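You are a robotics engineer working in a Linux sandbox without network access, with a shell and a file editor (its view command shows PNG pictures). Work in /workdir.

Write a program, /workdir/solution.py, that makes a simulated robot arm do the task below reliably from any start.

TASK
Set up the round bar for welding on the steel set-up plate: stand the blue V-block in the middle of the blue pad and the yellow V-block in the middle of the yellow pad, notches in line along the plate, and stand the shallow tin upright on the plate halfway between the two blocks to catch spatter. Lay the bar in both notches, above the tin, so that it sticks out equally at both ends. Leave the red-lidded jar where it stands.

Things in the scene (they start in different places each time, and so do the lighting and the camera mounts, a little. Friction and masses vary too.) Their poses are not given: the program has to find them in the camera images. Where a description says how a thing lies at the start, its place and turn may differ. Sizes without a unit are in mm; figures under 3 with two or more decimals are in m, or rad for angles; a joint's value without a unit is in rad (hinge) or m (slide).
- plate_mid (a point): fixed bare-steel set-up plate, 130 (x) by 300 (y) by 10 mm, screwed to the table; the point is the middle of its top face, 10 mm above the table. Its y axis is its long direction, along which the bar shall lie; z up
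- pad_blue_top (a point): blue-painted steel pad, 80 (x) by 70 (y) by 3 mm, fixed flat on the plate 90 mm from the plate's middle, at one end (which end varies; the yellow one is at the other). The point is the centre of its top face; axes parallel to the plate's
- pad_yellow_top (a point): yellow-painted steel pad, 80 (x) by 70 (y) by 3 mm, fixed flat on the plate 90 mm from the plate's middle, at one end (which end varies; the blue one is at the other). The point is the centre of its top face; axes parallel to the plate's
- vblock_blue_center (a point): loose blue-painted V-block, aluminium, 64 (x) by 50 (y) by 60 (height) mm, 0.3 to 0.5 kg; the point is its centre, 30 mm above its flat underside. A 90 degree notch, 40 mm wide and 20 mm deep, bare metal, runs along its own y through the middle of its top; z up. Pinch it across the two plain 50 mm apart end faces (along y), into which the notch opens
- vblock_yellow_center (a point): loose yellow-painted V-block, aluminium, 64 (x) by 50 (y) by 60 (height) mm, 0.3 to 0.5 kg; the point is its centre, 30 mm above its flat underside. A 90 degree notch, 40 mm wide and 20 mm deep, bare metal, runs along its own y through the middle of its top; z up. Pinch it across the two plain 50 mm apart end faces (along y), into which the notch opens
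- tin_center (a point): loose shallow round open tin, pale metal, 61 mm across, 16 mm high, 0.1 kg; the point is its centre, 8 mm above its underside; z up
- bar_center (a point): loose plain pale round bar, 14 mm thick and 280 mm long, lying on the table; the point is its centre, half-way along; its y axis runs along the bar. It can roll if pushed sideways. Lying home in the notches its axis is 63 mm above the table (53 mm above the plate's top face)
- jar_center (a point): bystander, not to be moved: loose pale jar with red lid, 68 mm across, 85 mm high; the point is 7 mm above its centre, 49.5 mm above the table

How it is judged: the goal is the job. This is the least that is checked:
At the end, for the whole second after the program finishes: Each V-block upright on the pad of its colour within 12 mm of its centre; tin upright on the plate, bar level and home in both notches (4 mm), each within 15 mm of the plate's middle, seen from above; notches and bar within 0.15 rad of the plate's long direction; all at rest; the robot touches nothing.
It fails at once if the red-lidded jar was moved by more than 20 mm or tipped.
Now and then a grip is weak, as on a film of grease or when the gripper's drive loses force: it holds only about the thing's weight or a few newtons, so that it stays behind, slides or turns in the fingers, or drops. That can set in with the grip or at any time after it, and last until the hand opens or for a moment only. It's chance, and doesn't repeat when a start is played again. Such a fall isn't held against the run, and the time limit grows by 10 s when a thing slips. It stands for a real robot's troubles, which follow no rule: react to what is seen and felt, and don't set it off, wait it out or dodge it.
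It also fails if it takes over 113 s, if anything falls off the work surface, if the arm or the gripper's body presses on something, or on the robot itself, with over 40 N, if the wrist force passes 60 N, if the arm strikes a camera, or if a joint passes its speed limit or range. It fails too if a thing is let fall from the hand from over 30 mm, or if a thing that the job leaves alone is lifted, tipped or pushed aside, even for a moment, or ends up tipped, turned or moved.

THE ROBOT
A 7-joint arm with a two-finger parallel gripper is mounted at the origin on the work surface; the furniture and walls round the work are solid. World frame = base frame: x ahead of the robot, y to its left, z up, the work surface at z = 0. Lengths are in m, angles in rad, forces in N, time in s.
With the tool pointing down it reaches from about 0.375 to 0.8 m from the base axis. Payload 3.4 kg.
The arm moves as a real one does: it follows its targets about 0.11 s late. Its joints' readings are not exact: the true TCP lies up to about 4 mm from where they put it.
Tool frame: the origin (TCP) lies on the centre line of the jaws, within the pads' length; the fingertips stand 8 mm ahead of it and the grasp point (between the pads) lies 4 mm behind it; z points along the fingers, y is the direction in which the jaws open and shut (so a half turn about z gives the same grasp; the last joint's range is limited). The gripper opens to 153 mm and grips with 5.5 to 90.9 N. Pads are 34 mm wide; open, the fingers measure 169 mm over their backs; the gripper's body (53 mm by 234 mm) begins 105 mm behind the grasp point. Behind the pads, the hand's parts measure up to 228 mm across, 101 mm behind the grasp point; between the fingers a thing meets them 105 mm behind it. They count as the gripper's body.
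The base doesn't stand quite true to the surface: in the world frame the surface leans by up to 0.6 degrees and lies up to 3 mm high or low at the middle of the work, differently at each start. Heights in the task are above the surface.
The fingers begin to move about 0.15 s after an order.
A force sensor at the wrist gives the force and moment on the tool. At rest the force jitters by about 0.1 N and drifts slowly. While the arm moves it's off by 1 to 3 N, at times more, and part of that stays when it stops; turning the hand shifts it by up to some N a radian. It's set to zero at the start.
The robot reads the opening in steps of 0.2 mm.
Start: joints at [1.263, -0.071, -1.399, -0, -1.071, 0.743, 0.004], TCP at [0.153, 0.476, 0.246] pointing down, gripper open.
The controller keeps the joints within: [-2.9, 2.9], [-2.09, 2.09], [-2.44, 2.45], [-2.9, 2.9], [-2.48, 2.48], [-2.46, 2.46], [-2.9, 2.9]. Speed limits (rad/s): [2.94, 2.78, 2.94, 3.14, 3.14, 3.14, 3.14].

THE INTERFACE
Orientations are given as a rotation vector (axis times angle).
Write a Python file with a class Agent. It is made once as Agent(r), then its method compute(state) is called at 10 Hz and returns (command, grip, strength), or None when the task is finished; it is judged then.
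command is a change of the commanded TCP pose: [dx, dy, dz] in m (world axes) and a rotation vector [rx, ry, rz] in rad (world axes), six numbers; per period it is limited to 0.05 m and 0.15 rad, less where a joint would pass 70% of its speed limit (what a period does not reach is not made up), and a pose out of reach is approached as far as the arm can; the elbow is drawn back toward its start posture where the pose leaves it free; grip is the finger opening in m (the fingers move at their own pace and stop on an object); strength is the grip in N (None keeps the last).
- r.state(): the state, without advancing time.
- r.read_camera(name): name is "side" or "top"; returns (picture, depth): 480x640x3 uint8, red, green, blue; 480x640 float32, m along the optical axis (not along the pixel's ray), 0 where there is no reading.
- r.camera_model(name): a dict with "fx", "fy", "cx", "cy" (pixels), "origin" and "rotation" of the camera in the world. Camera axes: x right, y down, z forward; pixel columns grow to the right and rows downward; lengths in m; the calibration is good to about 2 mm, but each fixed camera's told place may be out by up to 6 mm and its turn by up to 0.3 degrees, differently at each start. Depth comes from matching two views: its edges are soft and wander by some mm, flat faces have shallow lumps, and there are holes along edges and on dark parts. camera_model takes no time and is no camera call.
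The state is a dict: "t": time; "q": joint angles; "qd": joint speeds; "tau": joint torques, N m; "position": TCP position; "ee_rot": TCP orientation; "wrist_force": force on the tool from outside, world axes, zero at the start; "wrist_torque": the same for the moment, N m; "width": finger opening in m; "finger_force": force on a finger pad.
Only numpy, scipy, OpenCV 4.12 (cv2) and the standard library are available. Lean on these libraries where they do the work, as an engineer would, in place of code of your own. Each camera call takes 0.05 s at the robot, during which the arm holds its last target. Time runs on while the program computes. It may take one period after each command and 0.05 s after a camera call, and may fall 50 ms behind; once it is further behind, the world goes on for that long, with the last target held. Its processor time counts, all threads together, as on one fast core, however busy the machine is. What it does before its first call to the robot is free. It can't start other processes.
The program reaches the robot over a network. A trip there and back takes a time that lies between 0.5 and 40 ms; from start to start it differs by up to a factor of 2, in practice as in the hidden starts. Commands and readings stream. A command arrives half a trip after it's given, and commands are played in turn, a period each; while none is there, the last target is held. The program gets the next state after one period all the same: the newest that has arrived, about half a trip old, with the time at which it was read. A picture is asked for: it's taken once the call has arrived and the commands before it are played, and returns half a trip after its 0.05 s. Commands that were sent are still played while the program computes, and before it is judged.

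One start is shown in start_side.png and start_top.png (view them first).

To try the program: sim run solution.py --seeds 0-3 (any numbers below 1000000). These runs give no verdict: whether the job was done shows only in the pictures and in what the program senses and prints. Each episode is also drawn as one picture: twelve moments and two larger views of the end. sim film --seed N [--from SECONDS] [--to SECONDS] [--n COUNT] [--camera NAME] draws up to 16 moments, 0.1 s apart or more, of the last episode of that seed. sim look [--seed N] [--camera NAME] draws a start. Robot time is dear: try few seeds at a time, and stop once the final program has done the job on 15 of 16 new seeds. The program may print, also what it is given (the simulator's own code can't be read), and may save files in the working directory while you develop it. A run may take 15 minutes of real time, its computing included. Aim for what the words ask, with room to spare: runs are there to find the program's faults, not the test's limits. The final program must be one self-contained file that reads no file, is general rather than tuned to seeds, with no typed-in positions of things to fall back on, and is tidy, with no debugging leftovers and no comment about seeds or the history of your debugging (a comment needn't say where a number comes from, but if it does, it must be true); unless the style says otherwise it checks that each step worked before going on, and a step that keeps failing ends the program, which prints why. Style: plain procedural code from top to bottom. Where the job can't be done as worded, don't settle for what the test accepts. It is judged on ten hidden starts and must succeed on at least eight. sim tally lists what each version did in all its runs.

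View /workdir/start_side.png

View /workdir/start_top.png

```bash
cd /workdir; ls -la; sim --help; nproc; python3 -c "import numpy, scipy, cv2; print(numpy.__version__, scipy.__version__)"; python3 -c "import matplotlib"
```

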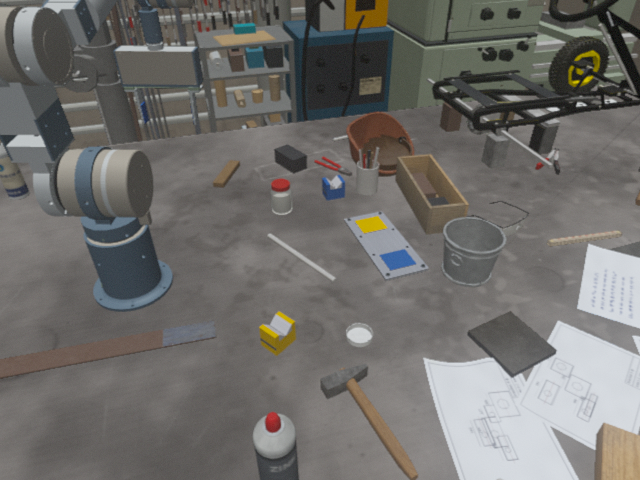

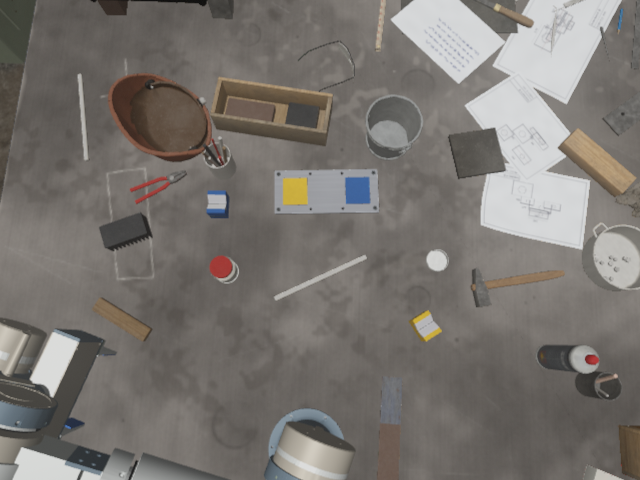

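```text
total 800
drwxr-xr-x  3 agent agent   4096 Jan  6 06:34 .
drwxr-xr-x 23 root  root    4096 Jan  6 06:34 ..
drwxr-xr-x  2 agent agent   4096 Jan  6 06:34 pics
-rw-r--r--  1 agent agent 470912 Jan  1  1970 start_side.png
-rw-r--r--  1 agent agent 335103 Jan  1  1970 start_top.png
usage: sim [-h] {run,look,film,tally} ...

positional arguments:
  {run,look,film,tally}

options:
  -h, --help            show this help message and exit
4
2.3.5 1.16.1
Traceback (most recent call last):
  File "<string>", line 1, in <module>
    import matplotlib
ModuleNotFoundError: No module named 'matplotlib'
```

```bash
cd /workdir; for c in run look film tally; do sim $c --help; done; for s in 1 2 3 4; do sim look --seed $s --camera top; done; ls pics
```

```text
usage: sim run [-h] [--seeds SEEDS] [--film] program

positional arguments:
  program

options:
  -h, --help     show this help message and exit
  --seeds SEEDS
  --film
usage: sim look [-h] [--seed SEED] [--camera CAMERA]

options:
  -h, --help       show this help message and exit
  --seed SEED
  --camera CAMERA
usage: sim film [-h] [--seed SEED] [--from START] [--to STOP] [--n N]
                [--camera CAMERA]

options:
  -h, --help       show this help message and exit
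  --seed SEED
  --from START
  --to STOP
  --n N
  --camera CAMERA
usage: sim tally [-h] [program]

positional arguments:
  program

options:
  -h, --help  show this help message and exit
picture: /workdir/pics/look_1.png
picture: /workdir/pics/look_2.png
picture: /workdir/pics/look_3.png
picture: /workdir/pics/look_4.png
look_1.png
look_2.png
look_3.png
look_4.png
```

```bash
cd /workdir; mkdir -p data; cat > grab.py <<'E'
import numpy as np, pickle, os, time
class Agent:
    def __init__(s, r):
        s.r=r
    def compute(s, st):
        r=s.r
        d={'state':st}
        for n in('top','side'):
            d[n]=[r.read_camera(n) for _ in range(3)]
            d[n+'_m']=r.camera_model(n)
        k=len(os.listdir('/workdir/data'))
        pickle.dump(d,open(f'/workdir/data/{k}_{os.getpid()}_{int(time.time()*1000)%100000}.pkl','wb'))
        print(k,st,d['top_m'],d['side_m'], r.state()['t'])
        return None
E
time sim run grab.py --seeds 0; for s in 1 2 3 4 5 6 7 8 9 10 11; do sim run grab.py --seeds $s | tail -2|cut -c1-200; done; ls data
```

```text
seed 0: ran (1.68 s)
  peaks (forces smoothed over 0.04 s; joint_speed as a share of its limit): {'wrist_N': 0.03, 'joint_speed': 0.0}
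  printed:
    0 {'t': 0.0, 'q': array([ 1.26269311e+00, -7.04804109e-02, -1.39860320e+00,  8.40450176e-05,
           -1.07124059e+00,  7.42762086e-01,  3.71362332e-03]), 'qd': array([-1.62548472e-03, -6.24065024e-04, -1.62250841e-03,  6.11436943e-05,
            8.02722684e-04,  2.02432957e-03,  2.94713859e-04]), 'tau': array([-5.95966497e-02, -3.75426930e+01,  4.32933837e+01, -1.82217988e+00,
            3.22490878e+00,  3.68310953e-02,  2.92286224e-02]), 'position': array([0.15332603, 0.47579684, 0.24630313]), 'ee_rot': array([ 1.84930168e+00, -2.53903244e+00,  3.91882347e-04]), 'wrist_force': array([0., 0., 0.]), 'wrist_torque': array([-0.00178398, -0.00115394, -0.00268339]), 'finger_force': 0.0, 'width': 0.15280000000000002} {'fx': 490.3529388880029, 'fy': 490.3529388880029, 'cx': 315.25233518524163, 'cy': 240.93163720694835, 'origin': array([ 0.27461501, -0.0046476 ,  1.35644236]), 'rotation': array([-2.11831835,  2.11353177, -0.2063856 ])} {'fx': 475.86441551395563, 'fy': 475.86441551395563, 'cx': 321.87076561730925, 'cy': 238.28991763419793, 'origin': array([ 0.20411026, -1.02617279,  0.85239601]), 'rotation': array([-2.18821106,  0.36115002, -0.15129271])} 0.375
1 run
            3.31192452e+00,  1.69854023e-02,  2.87106459e-02]), 'position': array([0.15331783, 0.47578428, 0.24629504]), 'ee_rot': array([ 1.84931890e+00, -2.53898007e+00,  4.37485432e-04]), 'wrist_fo
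1 run
            3.21149033e+00,  4.97956422e-02, -5.05528822e-03]), 'position': array([0.15321183, 0.47546932, 0.24582185]), 'ee_rot': array([ 1.84888780e+00, -2.53838048e+00,  1.28185196e-03]), 'wrist_fo
1 run
            3.21827814e+00,  6.29897532e-02,  3.54125280e-02]), 'position': array([0.15322417, 0.47547607, 0.24582034]), 'ee_rot': array([ 1.84887908e+00, -2.53841545e+00,  1.26730243e-03]), 'wrist_fo
1 run
            3.27075112e+00,  5.28764810e-02, -1.27880332e-02]), 'position': array([0.15321301, 0.47547534, 0.24582429]), 'ee_rot': array([ 1.84890796e+00, -2.53837773e+00,  1.25493302e-03]), 'wrist_fo
1 run
             3.1840315 ,   0.0456917 ,   0.04218768]), 'position': array([0.15322506, 0.47547949, 0.24582513]), 'ee_rot': array([ 1.84892255e+00, -2.53840511e+00,  1.25922979e-03]), 'wrist_force': arr
1 run
            3.23989847e+00,  3.32455022e-02,  6.61856320e-03]), 'position': array([0.15331936, 0.47577692, 0.24629861]), 'ee_rot': array([ 1.84930075e+00, -2.53898485e+00,  4.40530059e-04]), 'wrist_fo
1 run
            3.17973356e+00,  2.37896819e-02,  3.15798245e-02]), 'position': array([0.15323354, 0.47547335, 0.24581891]), 'ee_rot': array([ 1.84887966e+00, -2.53842451e+00,  1.28342388e-03]), 'wrist_fo
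1 run
            3.28171730e+00,  1.78876117e-02,  1.72943447e-03]), 'position': array([0.15321278, 0.47546704, 0.2458179 ]), 'ee_rot': array([ 1.84886965e+00, -2.53838793e+00,  1.27530941e-03]), 'wrist_fo
1 run
            3.27656605e+00, -1.74532033e-02, -1.61875230e-02]), 'position': array([0.15320284, 0.47547436, 0.24583589]), 'ee_rot': array([ 1.84890169e+00, -2.53837948e+00,  1.23892205e-03]), 'wrist_fo
1 run
            3.26527517e+00,  4.36379182e-02, -1.61989593e-02]), 'position': array([0.15321441, 0.47547876, 0.24581766]), 'ee_rot': array([ 1.84889826e+00, -2.53838403e+00,  1.25401371e-03]), 'wrist_fo
1 run
            3.24178667e+00, -2.40355745e-02,  1.52719637e-02]), 'position': array([0.15332439, 0.47577723, 0.24629085]), 'ee_rot': array([ 1.84931725e+00, -2.53898534e+00,  4.76567226e-04]), 'wrist_fo
1 run
0_921_96838.pkl
10_1062_31660.pkl
11_1076_35012.pkl
1_935_99836.pkl
2_949_2999.pkl
3_964_6080.pkl
4_978_9213.pkl
5_992_12701.pkl
6_1006_16368.pkl
7_1020_20302.pkl
8_1034_24121.pkl
9_1048_27765.pkl

real	0m3.742s
user	0m0.025s
sys	0m0.004s
```

```bash
cd /workdir; cat > ld.py <<'E'
import pickle,glob,numpy as np,cv2
def load(k): return pickle.load(open(glob.glob(f'/workdir/data/{k}_*.pkl')[0],'rb'))
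E
python3 -c "
from ld import *
for n in ('top','side'):
  for g in range(2):
    ims=[load(k)[n][0][0][:,:,::-1] for k in range(6*g,6*g+6)]
    cv2.imwrite(f'pics/m_{n}{g}.png',np.vstack([np.hstack(ims[:3]),np.hstack(ims[3:])]))
"
```

View /workdir/pics/m_top0.png

View /workdir/pics/m_top1.png

View /workdir/pics/m_side0.png

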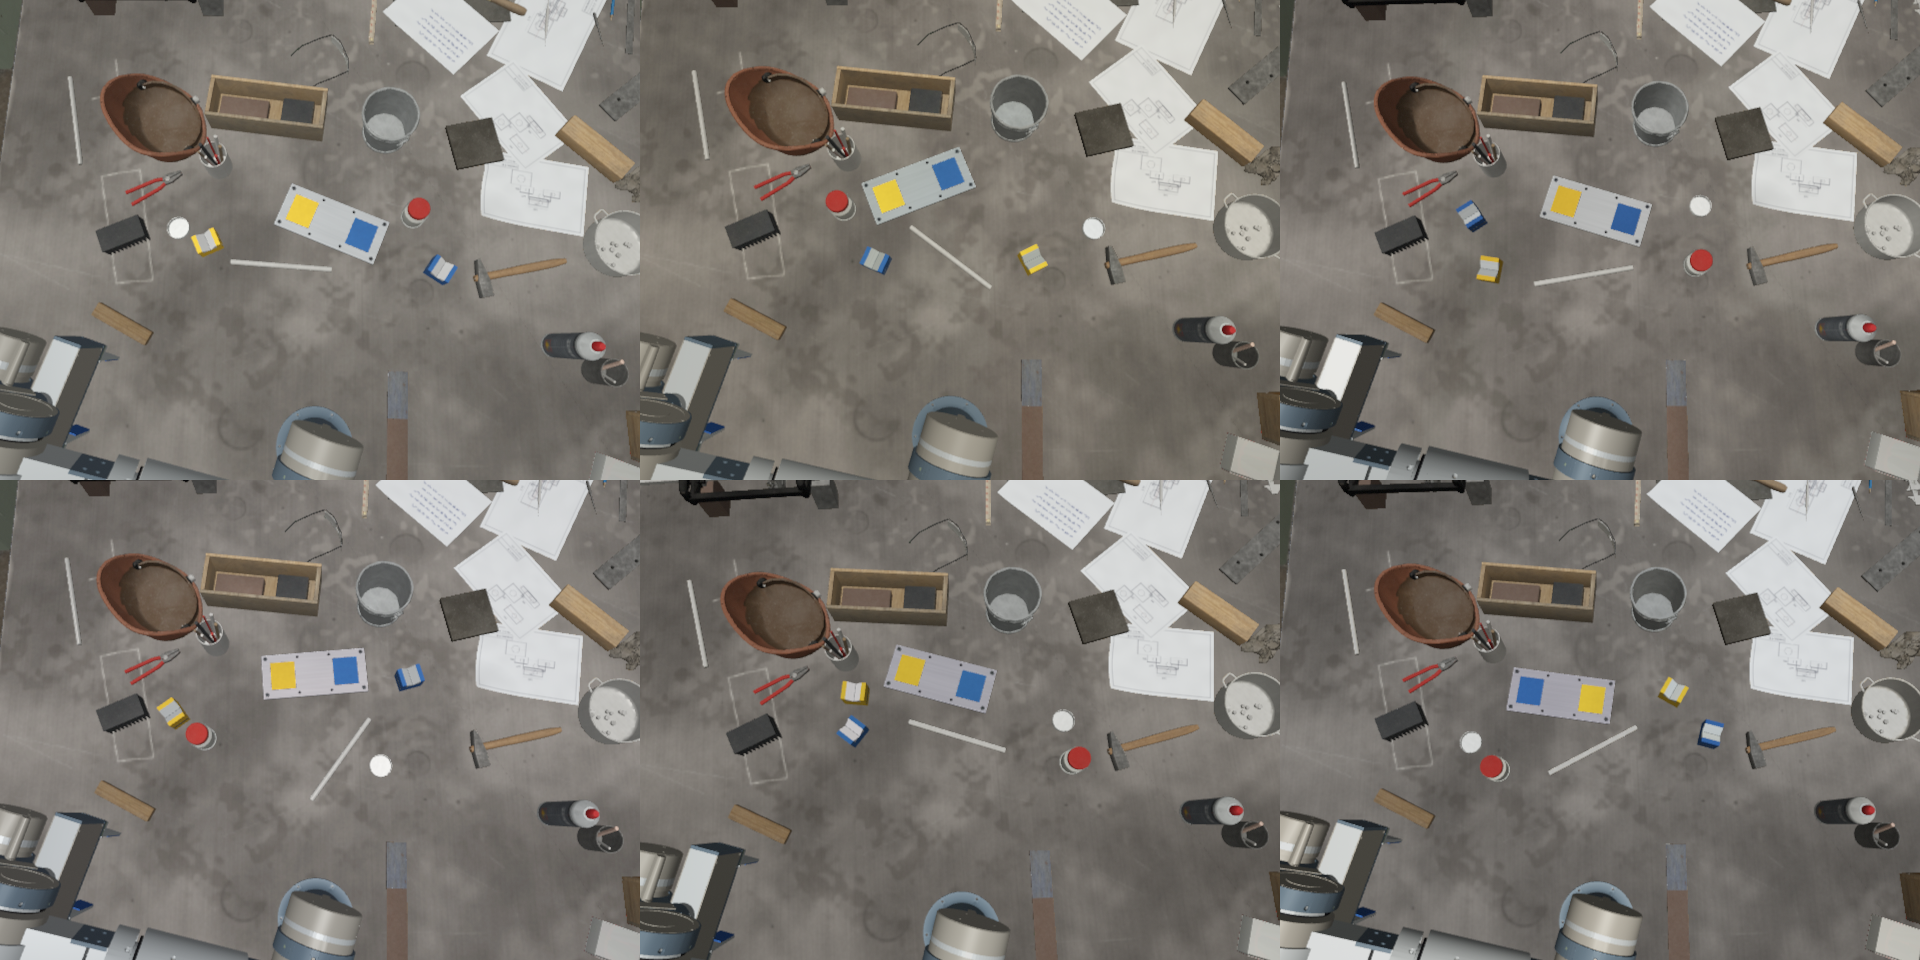

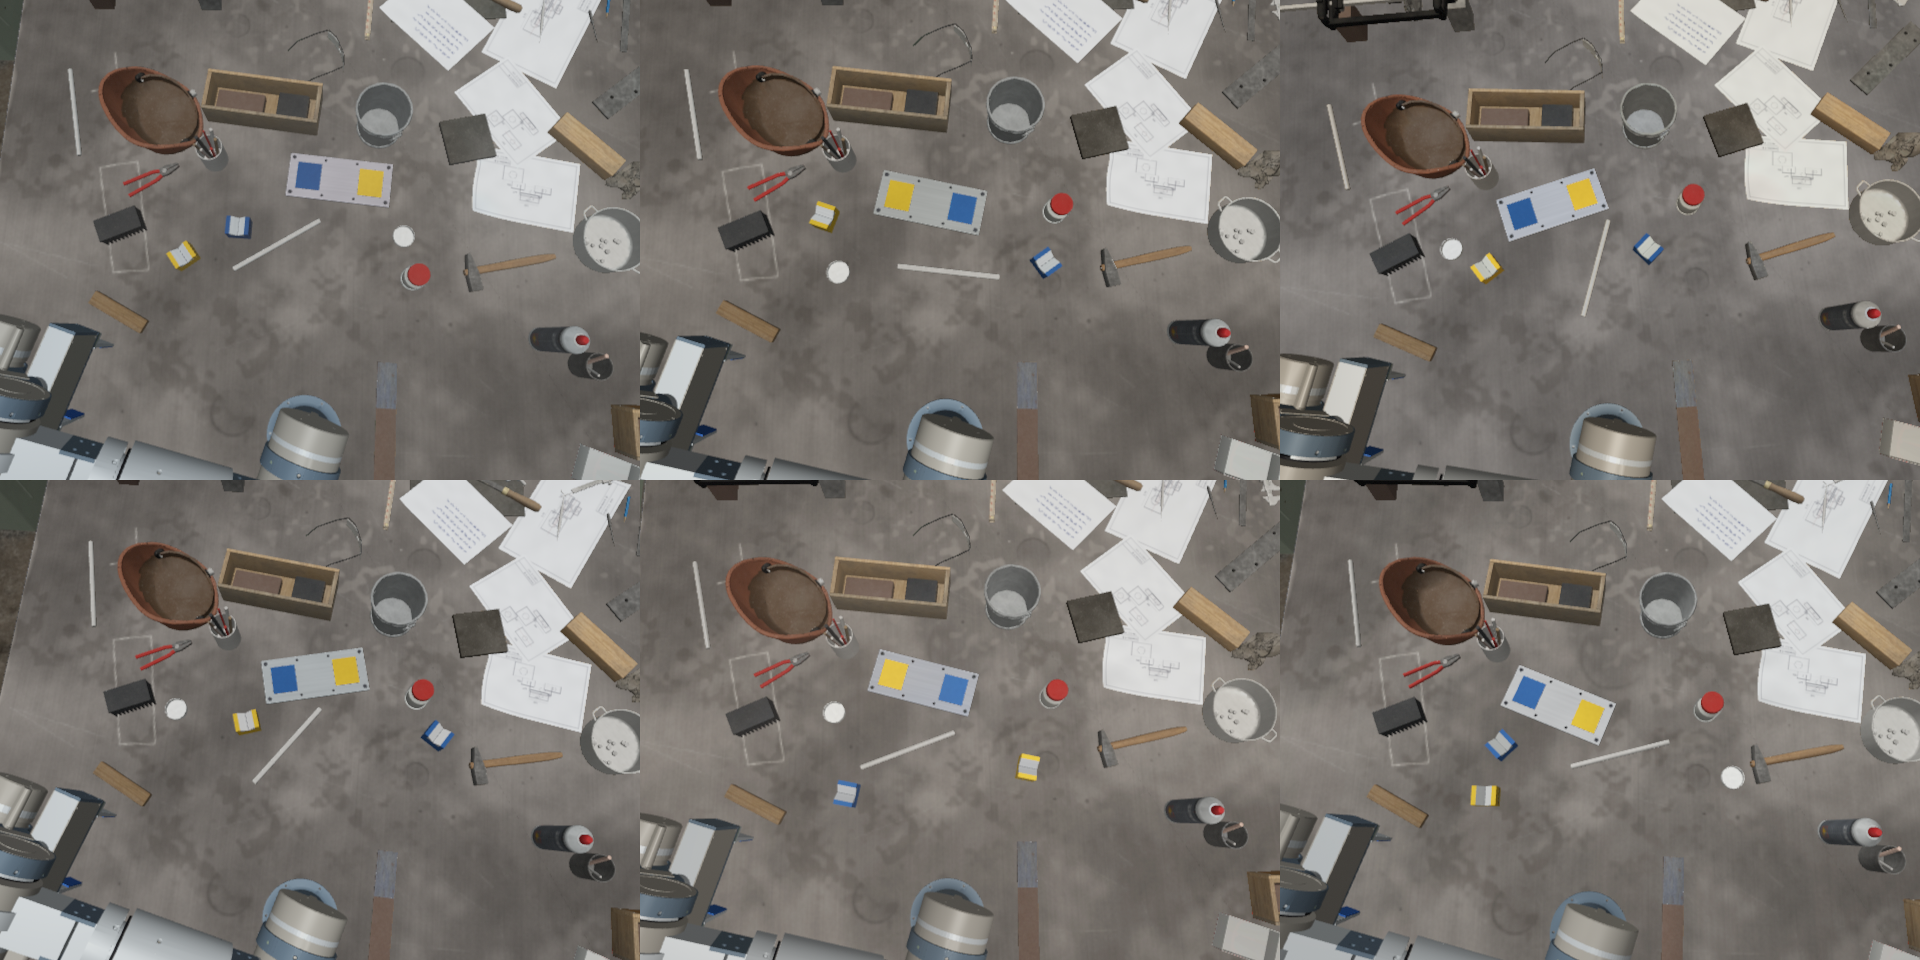

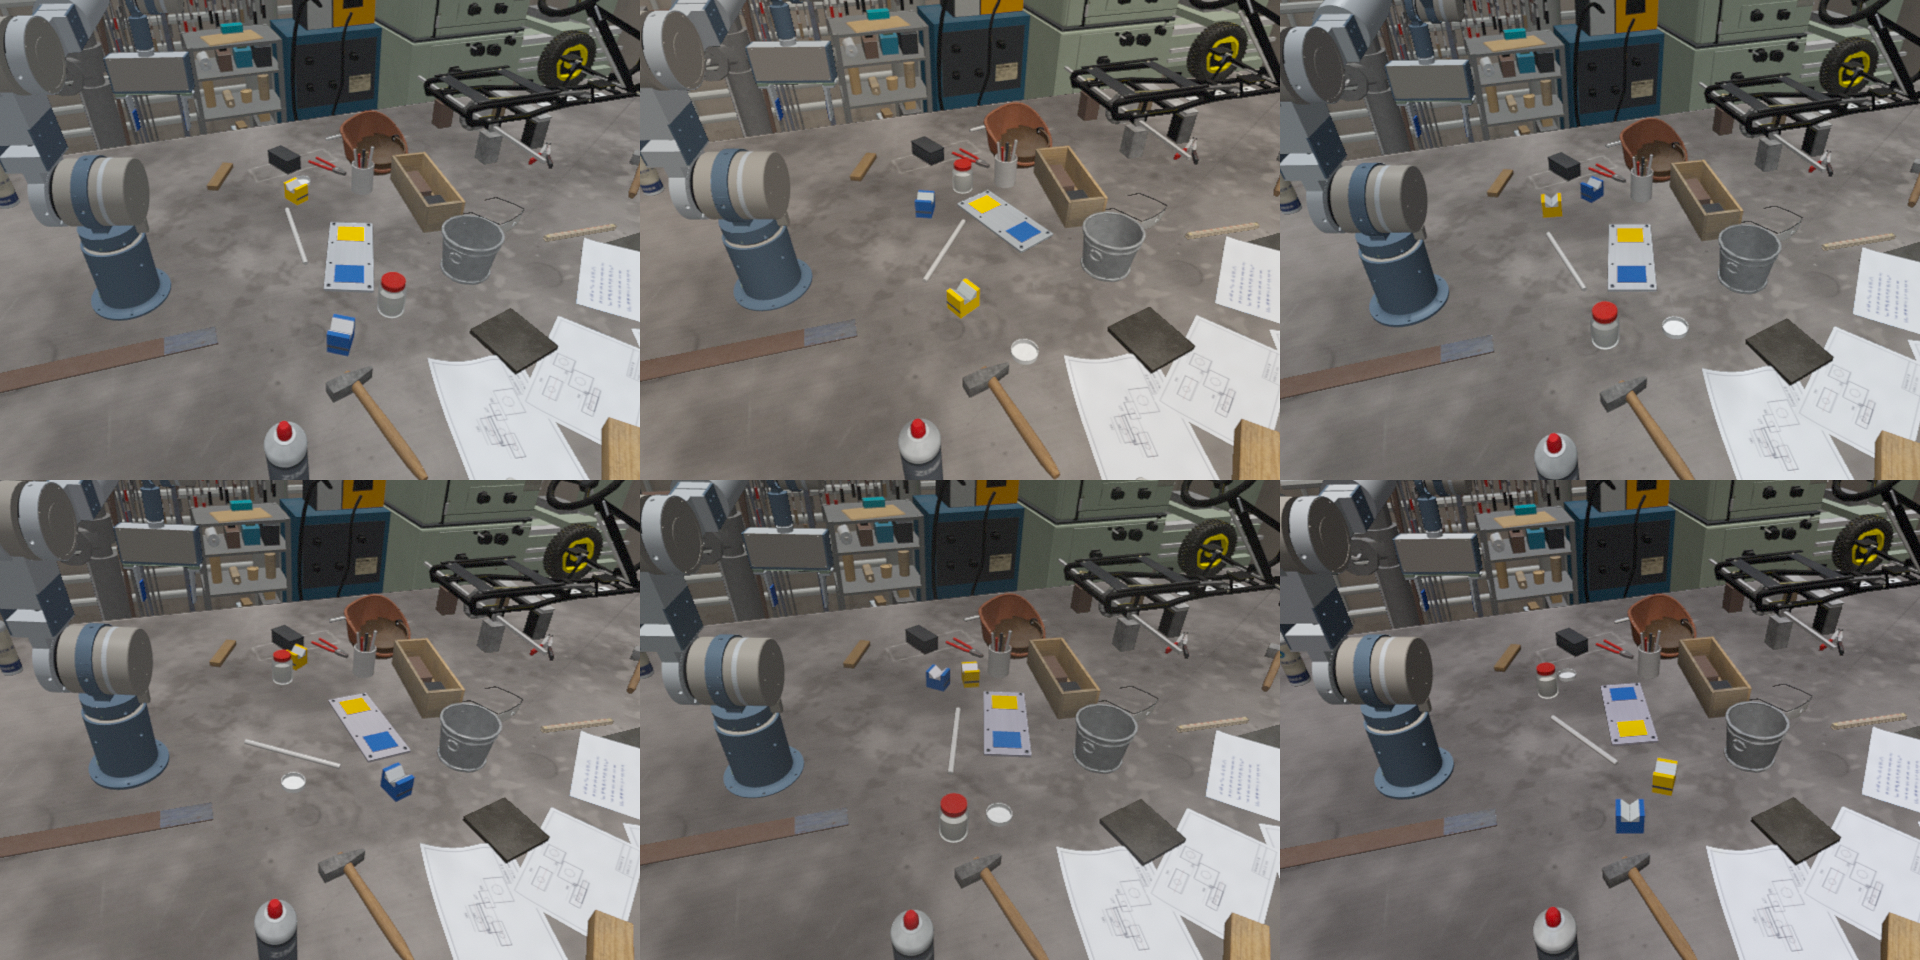

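```bash
cd /workdir; cat >> ld.py <<'E'
from scipy.spatial.transform import Rotation as Rot
def cloud(dep,m):
    v,u=np.mgrid[:480,:640]
    P=np.stack([(u-m['cx'])/m['fx']*dep,(v-m['cy'])/m['fy']*dep,dep],-1)
    return P@Rot.from_rotvec(m['rotation']).as_matrix().T+m['origin']
E
python3 -c "
from ld import *
for k in range(12):
  d=load(k)
  out=[]
  for n in ('top','side'):
    P=cloud(d[n][0][1],d[n+'_m']); ok=(d[n][0][1]>0)&(P[...,0]>.2)&(P[...,0]<.8)&(abs(P[...,1])<.5)&(abs(P[...,2])<.025)
    Q=P[ok]
    for it in range(5):
      A=np.c_[Q[:,0]-.5,Q[:,1],np.ones(len(Q))]; c=np.linalg.lstsq(A,Q[:,2],rcond=None)[0]; r=Q[:,2]-A@c; Q=Q[abs(r)<2.5*r.std()]
    out.append((np.round(c*1000,1),round(r.std()*1000,2)))
    if k==3 and n=='top':
      h=P[...,2]-(c[0]*(P[...,0]-.5)+c[1]*P[...,1]+c[2])
      hv=cv2.applyColorMap(np.uint8(np.clip((h+.01)/.1,0,1)*255),cv2.COLORMAP_TURBO); hv[d[n][0][1]==0]=0
      hv2=cv2.applyColorMap(np.uint8(np.clip((h+.01)/.03,0,1)*255),cv2.COLORMAP_TURBO); hv2[d[n][0][1]==0]=0
      f=lambda a:cv2.resize(a[130:340,130:450],None,fx=4,fy=4,interpolation=cv2.INTER_NEAREST)
      cv2.imwrite('pics/a.png',np.vstack([f(d[n][0][0][:,:,::-1]),f(hv)])); cv2.imwrite('pics/b.png',f(hv2))
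      print('frame diff',np.std((d[n][0][1]-d[n][1][1])[ok&(d[n][1][1]>0)]), np.std(d[n][0][0].astype(float)-d[n][1][0]))
  print(k,out,d['top_m']['origin'],d['top_m']['cx'],d['top_m']['cy'])
"
```

View /workdir/pics/a.png

View /workdir/pics/b.png

```text
0 [(array([0.6, 5.2, 2.4]), np.float64(3.97)), (array([-1.3,  9.4,  2.9]), np.float64(3.39))] [ 0.27461501 -0.0046476   1.35644236] 315.25233518524163 240.93163720694835
1 [(array([-6.4,  3.4, -8.3]), np.float64(4.17)), (array([-9. , -0.9, -3.4]), np.float64(3.31))] [ 0.28533526 -0.00704928  1.35103606] 315.25233518524163 240.93163720694835
2 [(array([ 4.2, 10.1,  2. ]), np.float64(4.26)), (array([ 7.8, 12.2, -6.7]), np.float64(3.61))] [ 0.2580047  -0.02487041  1.37693712] 315.25233518524163 240.93163720694835
frame diff 0.0048832 0.6391437118151713
3 [(array([12.3, -1.1, -6.3]), np.float64(4.17)), (array([15.8, -1.6, -6.4]), np.float64(3.47))] [ 0.26207371 -0.01968498  1.36806216] 315.25233518524163 240.93163720694835
4 [(array([-3.6,  0.2, -0. ]), np.float64(4.0)), (array([-4.4, -1.5,  0.5]), np.float64(3.39))] [ 0.2839565  -0.00621334  1.35008303] 315.25233518524163 240.93163720694835
5 [(array([1.7, 9.1, 1.6]), np.float64(4.25)), (array([-0.2, 10.3,  0.9]), np.float64(3.19))] [ 0.24968621 -0.02085452  1.37627314] 315.25233518524163 240.93163720694835
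6 [(array([-0.8, -1.1, -1.4]), np.float64(4.18)), (array([-0.4,  1.7,  3.4]), np.float64(3.42))] [ 0.26712997 -0.02934733  1.37854416] 315.25233518524163 240.93163720694835
7 [(array([10.8,  7.7,  7.7]), np.float64(4.0)), (array([ 7.7, 10.1,  0.1]), np.float64(3.38))] [ 0.26857622 -0.00848245  1.34508632] 315.25233518524163 240.93163720694835
8 [(array([ 0.2, -0.8,  2.5]), np.float64(4.02)), (array([-1.6, -0.2,  2.2]), np.float64(3.19))] [ 2.54436412e-01 -1.16034720e-03  1.36889162e+00] 315.25233518524163 240.93163720694835
9 [(array([-2.6, -5. ,  1.2]), np.float64(4.28)), (array([-3.6, -1.5, -0.3]), np.float64(3.5))] [ 0.25550731 -0.00903591  1.37638567] 315.25233518524163 240.93163720694835
10 [(array([-4.6,  9.3,  4.3]), np.float64(4.08)), (array([-6.3,  5.8,  1.5]), np.float64(3.29))] [ 0.27276762 -0.01835878  1.38278627] 315.25233518524163 240.93163720694835
11 [(array([ 2.4, -3.8, -5.5]), np.float64(4.07)), (array([ 6. , -1.6,  3.9]), np.float64(3.3))] [ 0.24644972 -0.00646425  1.34331503] 315.25233518524163 240.93163720694835
```

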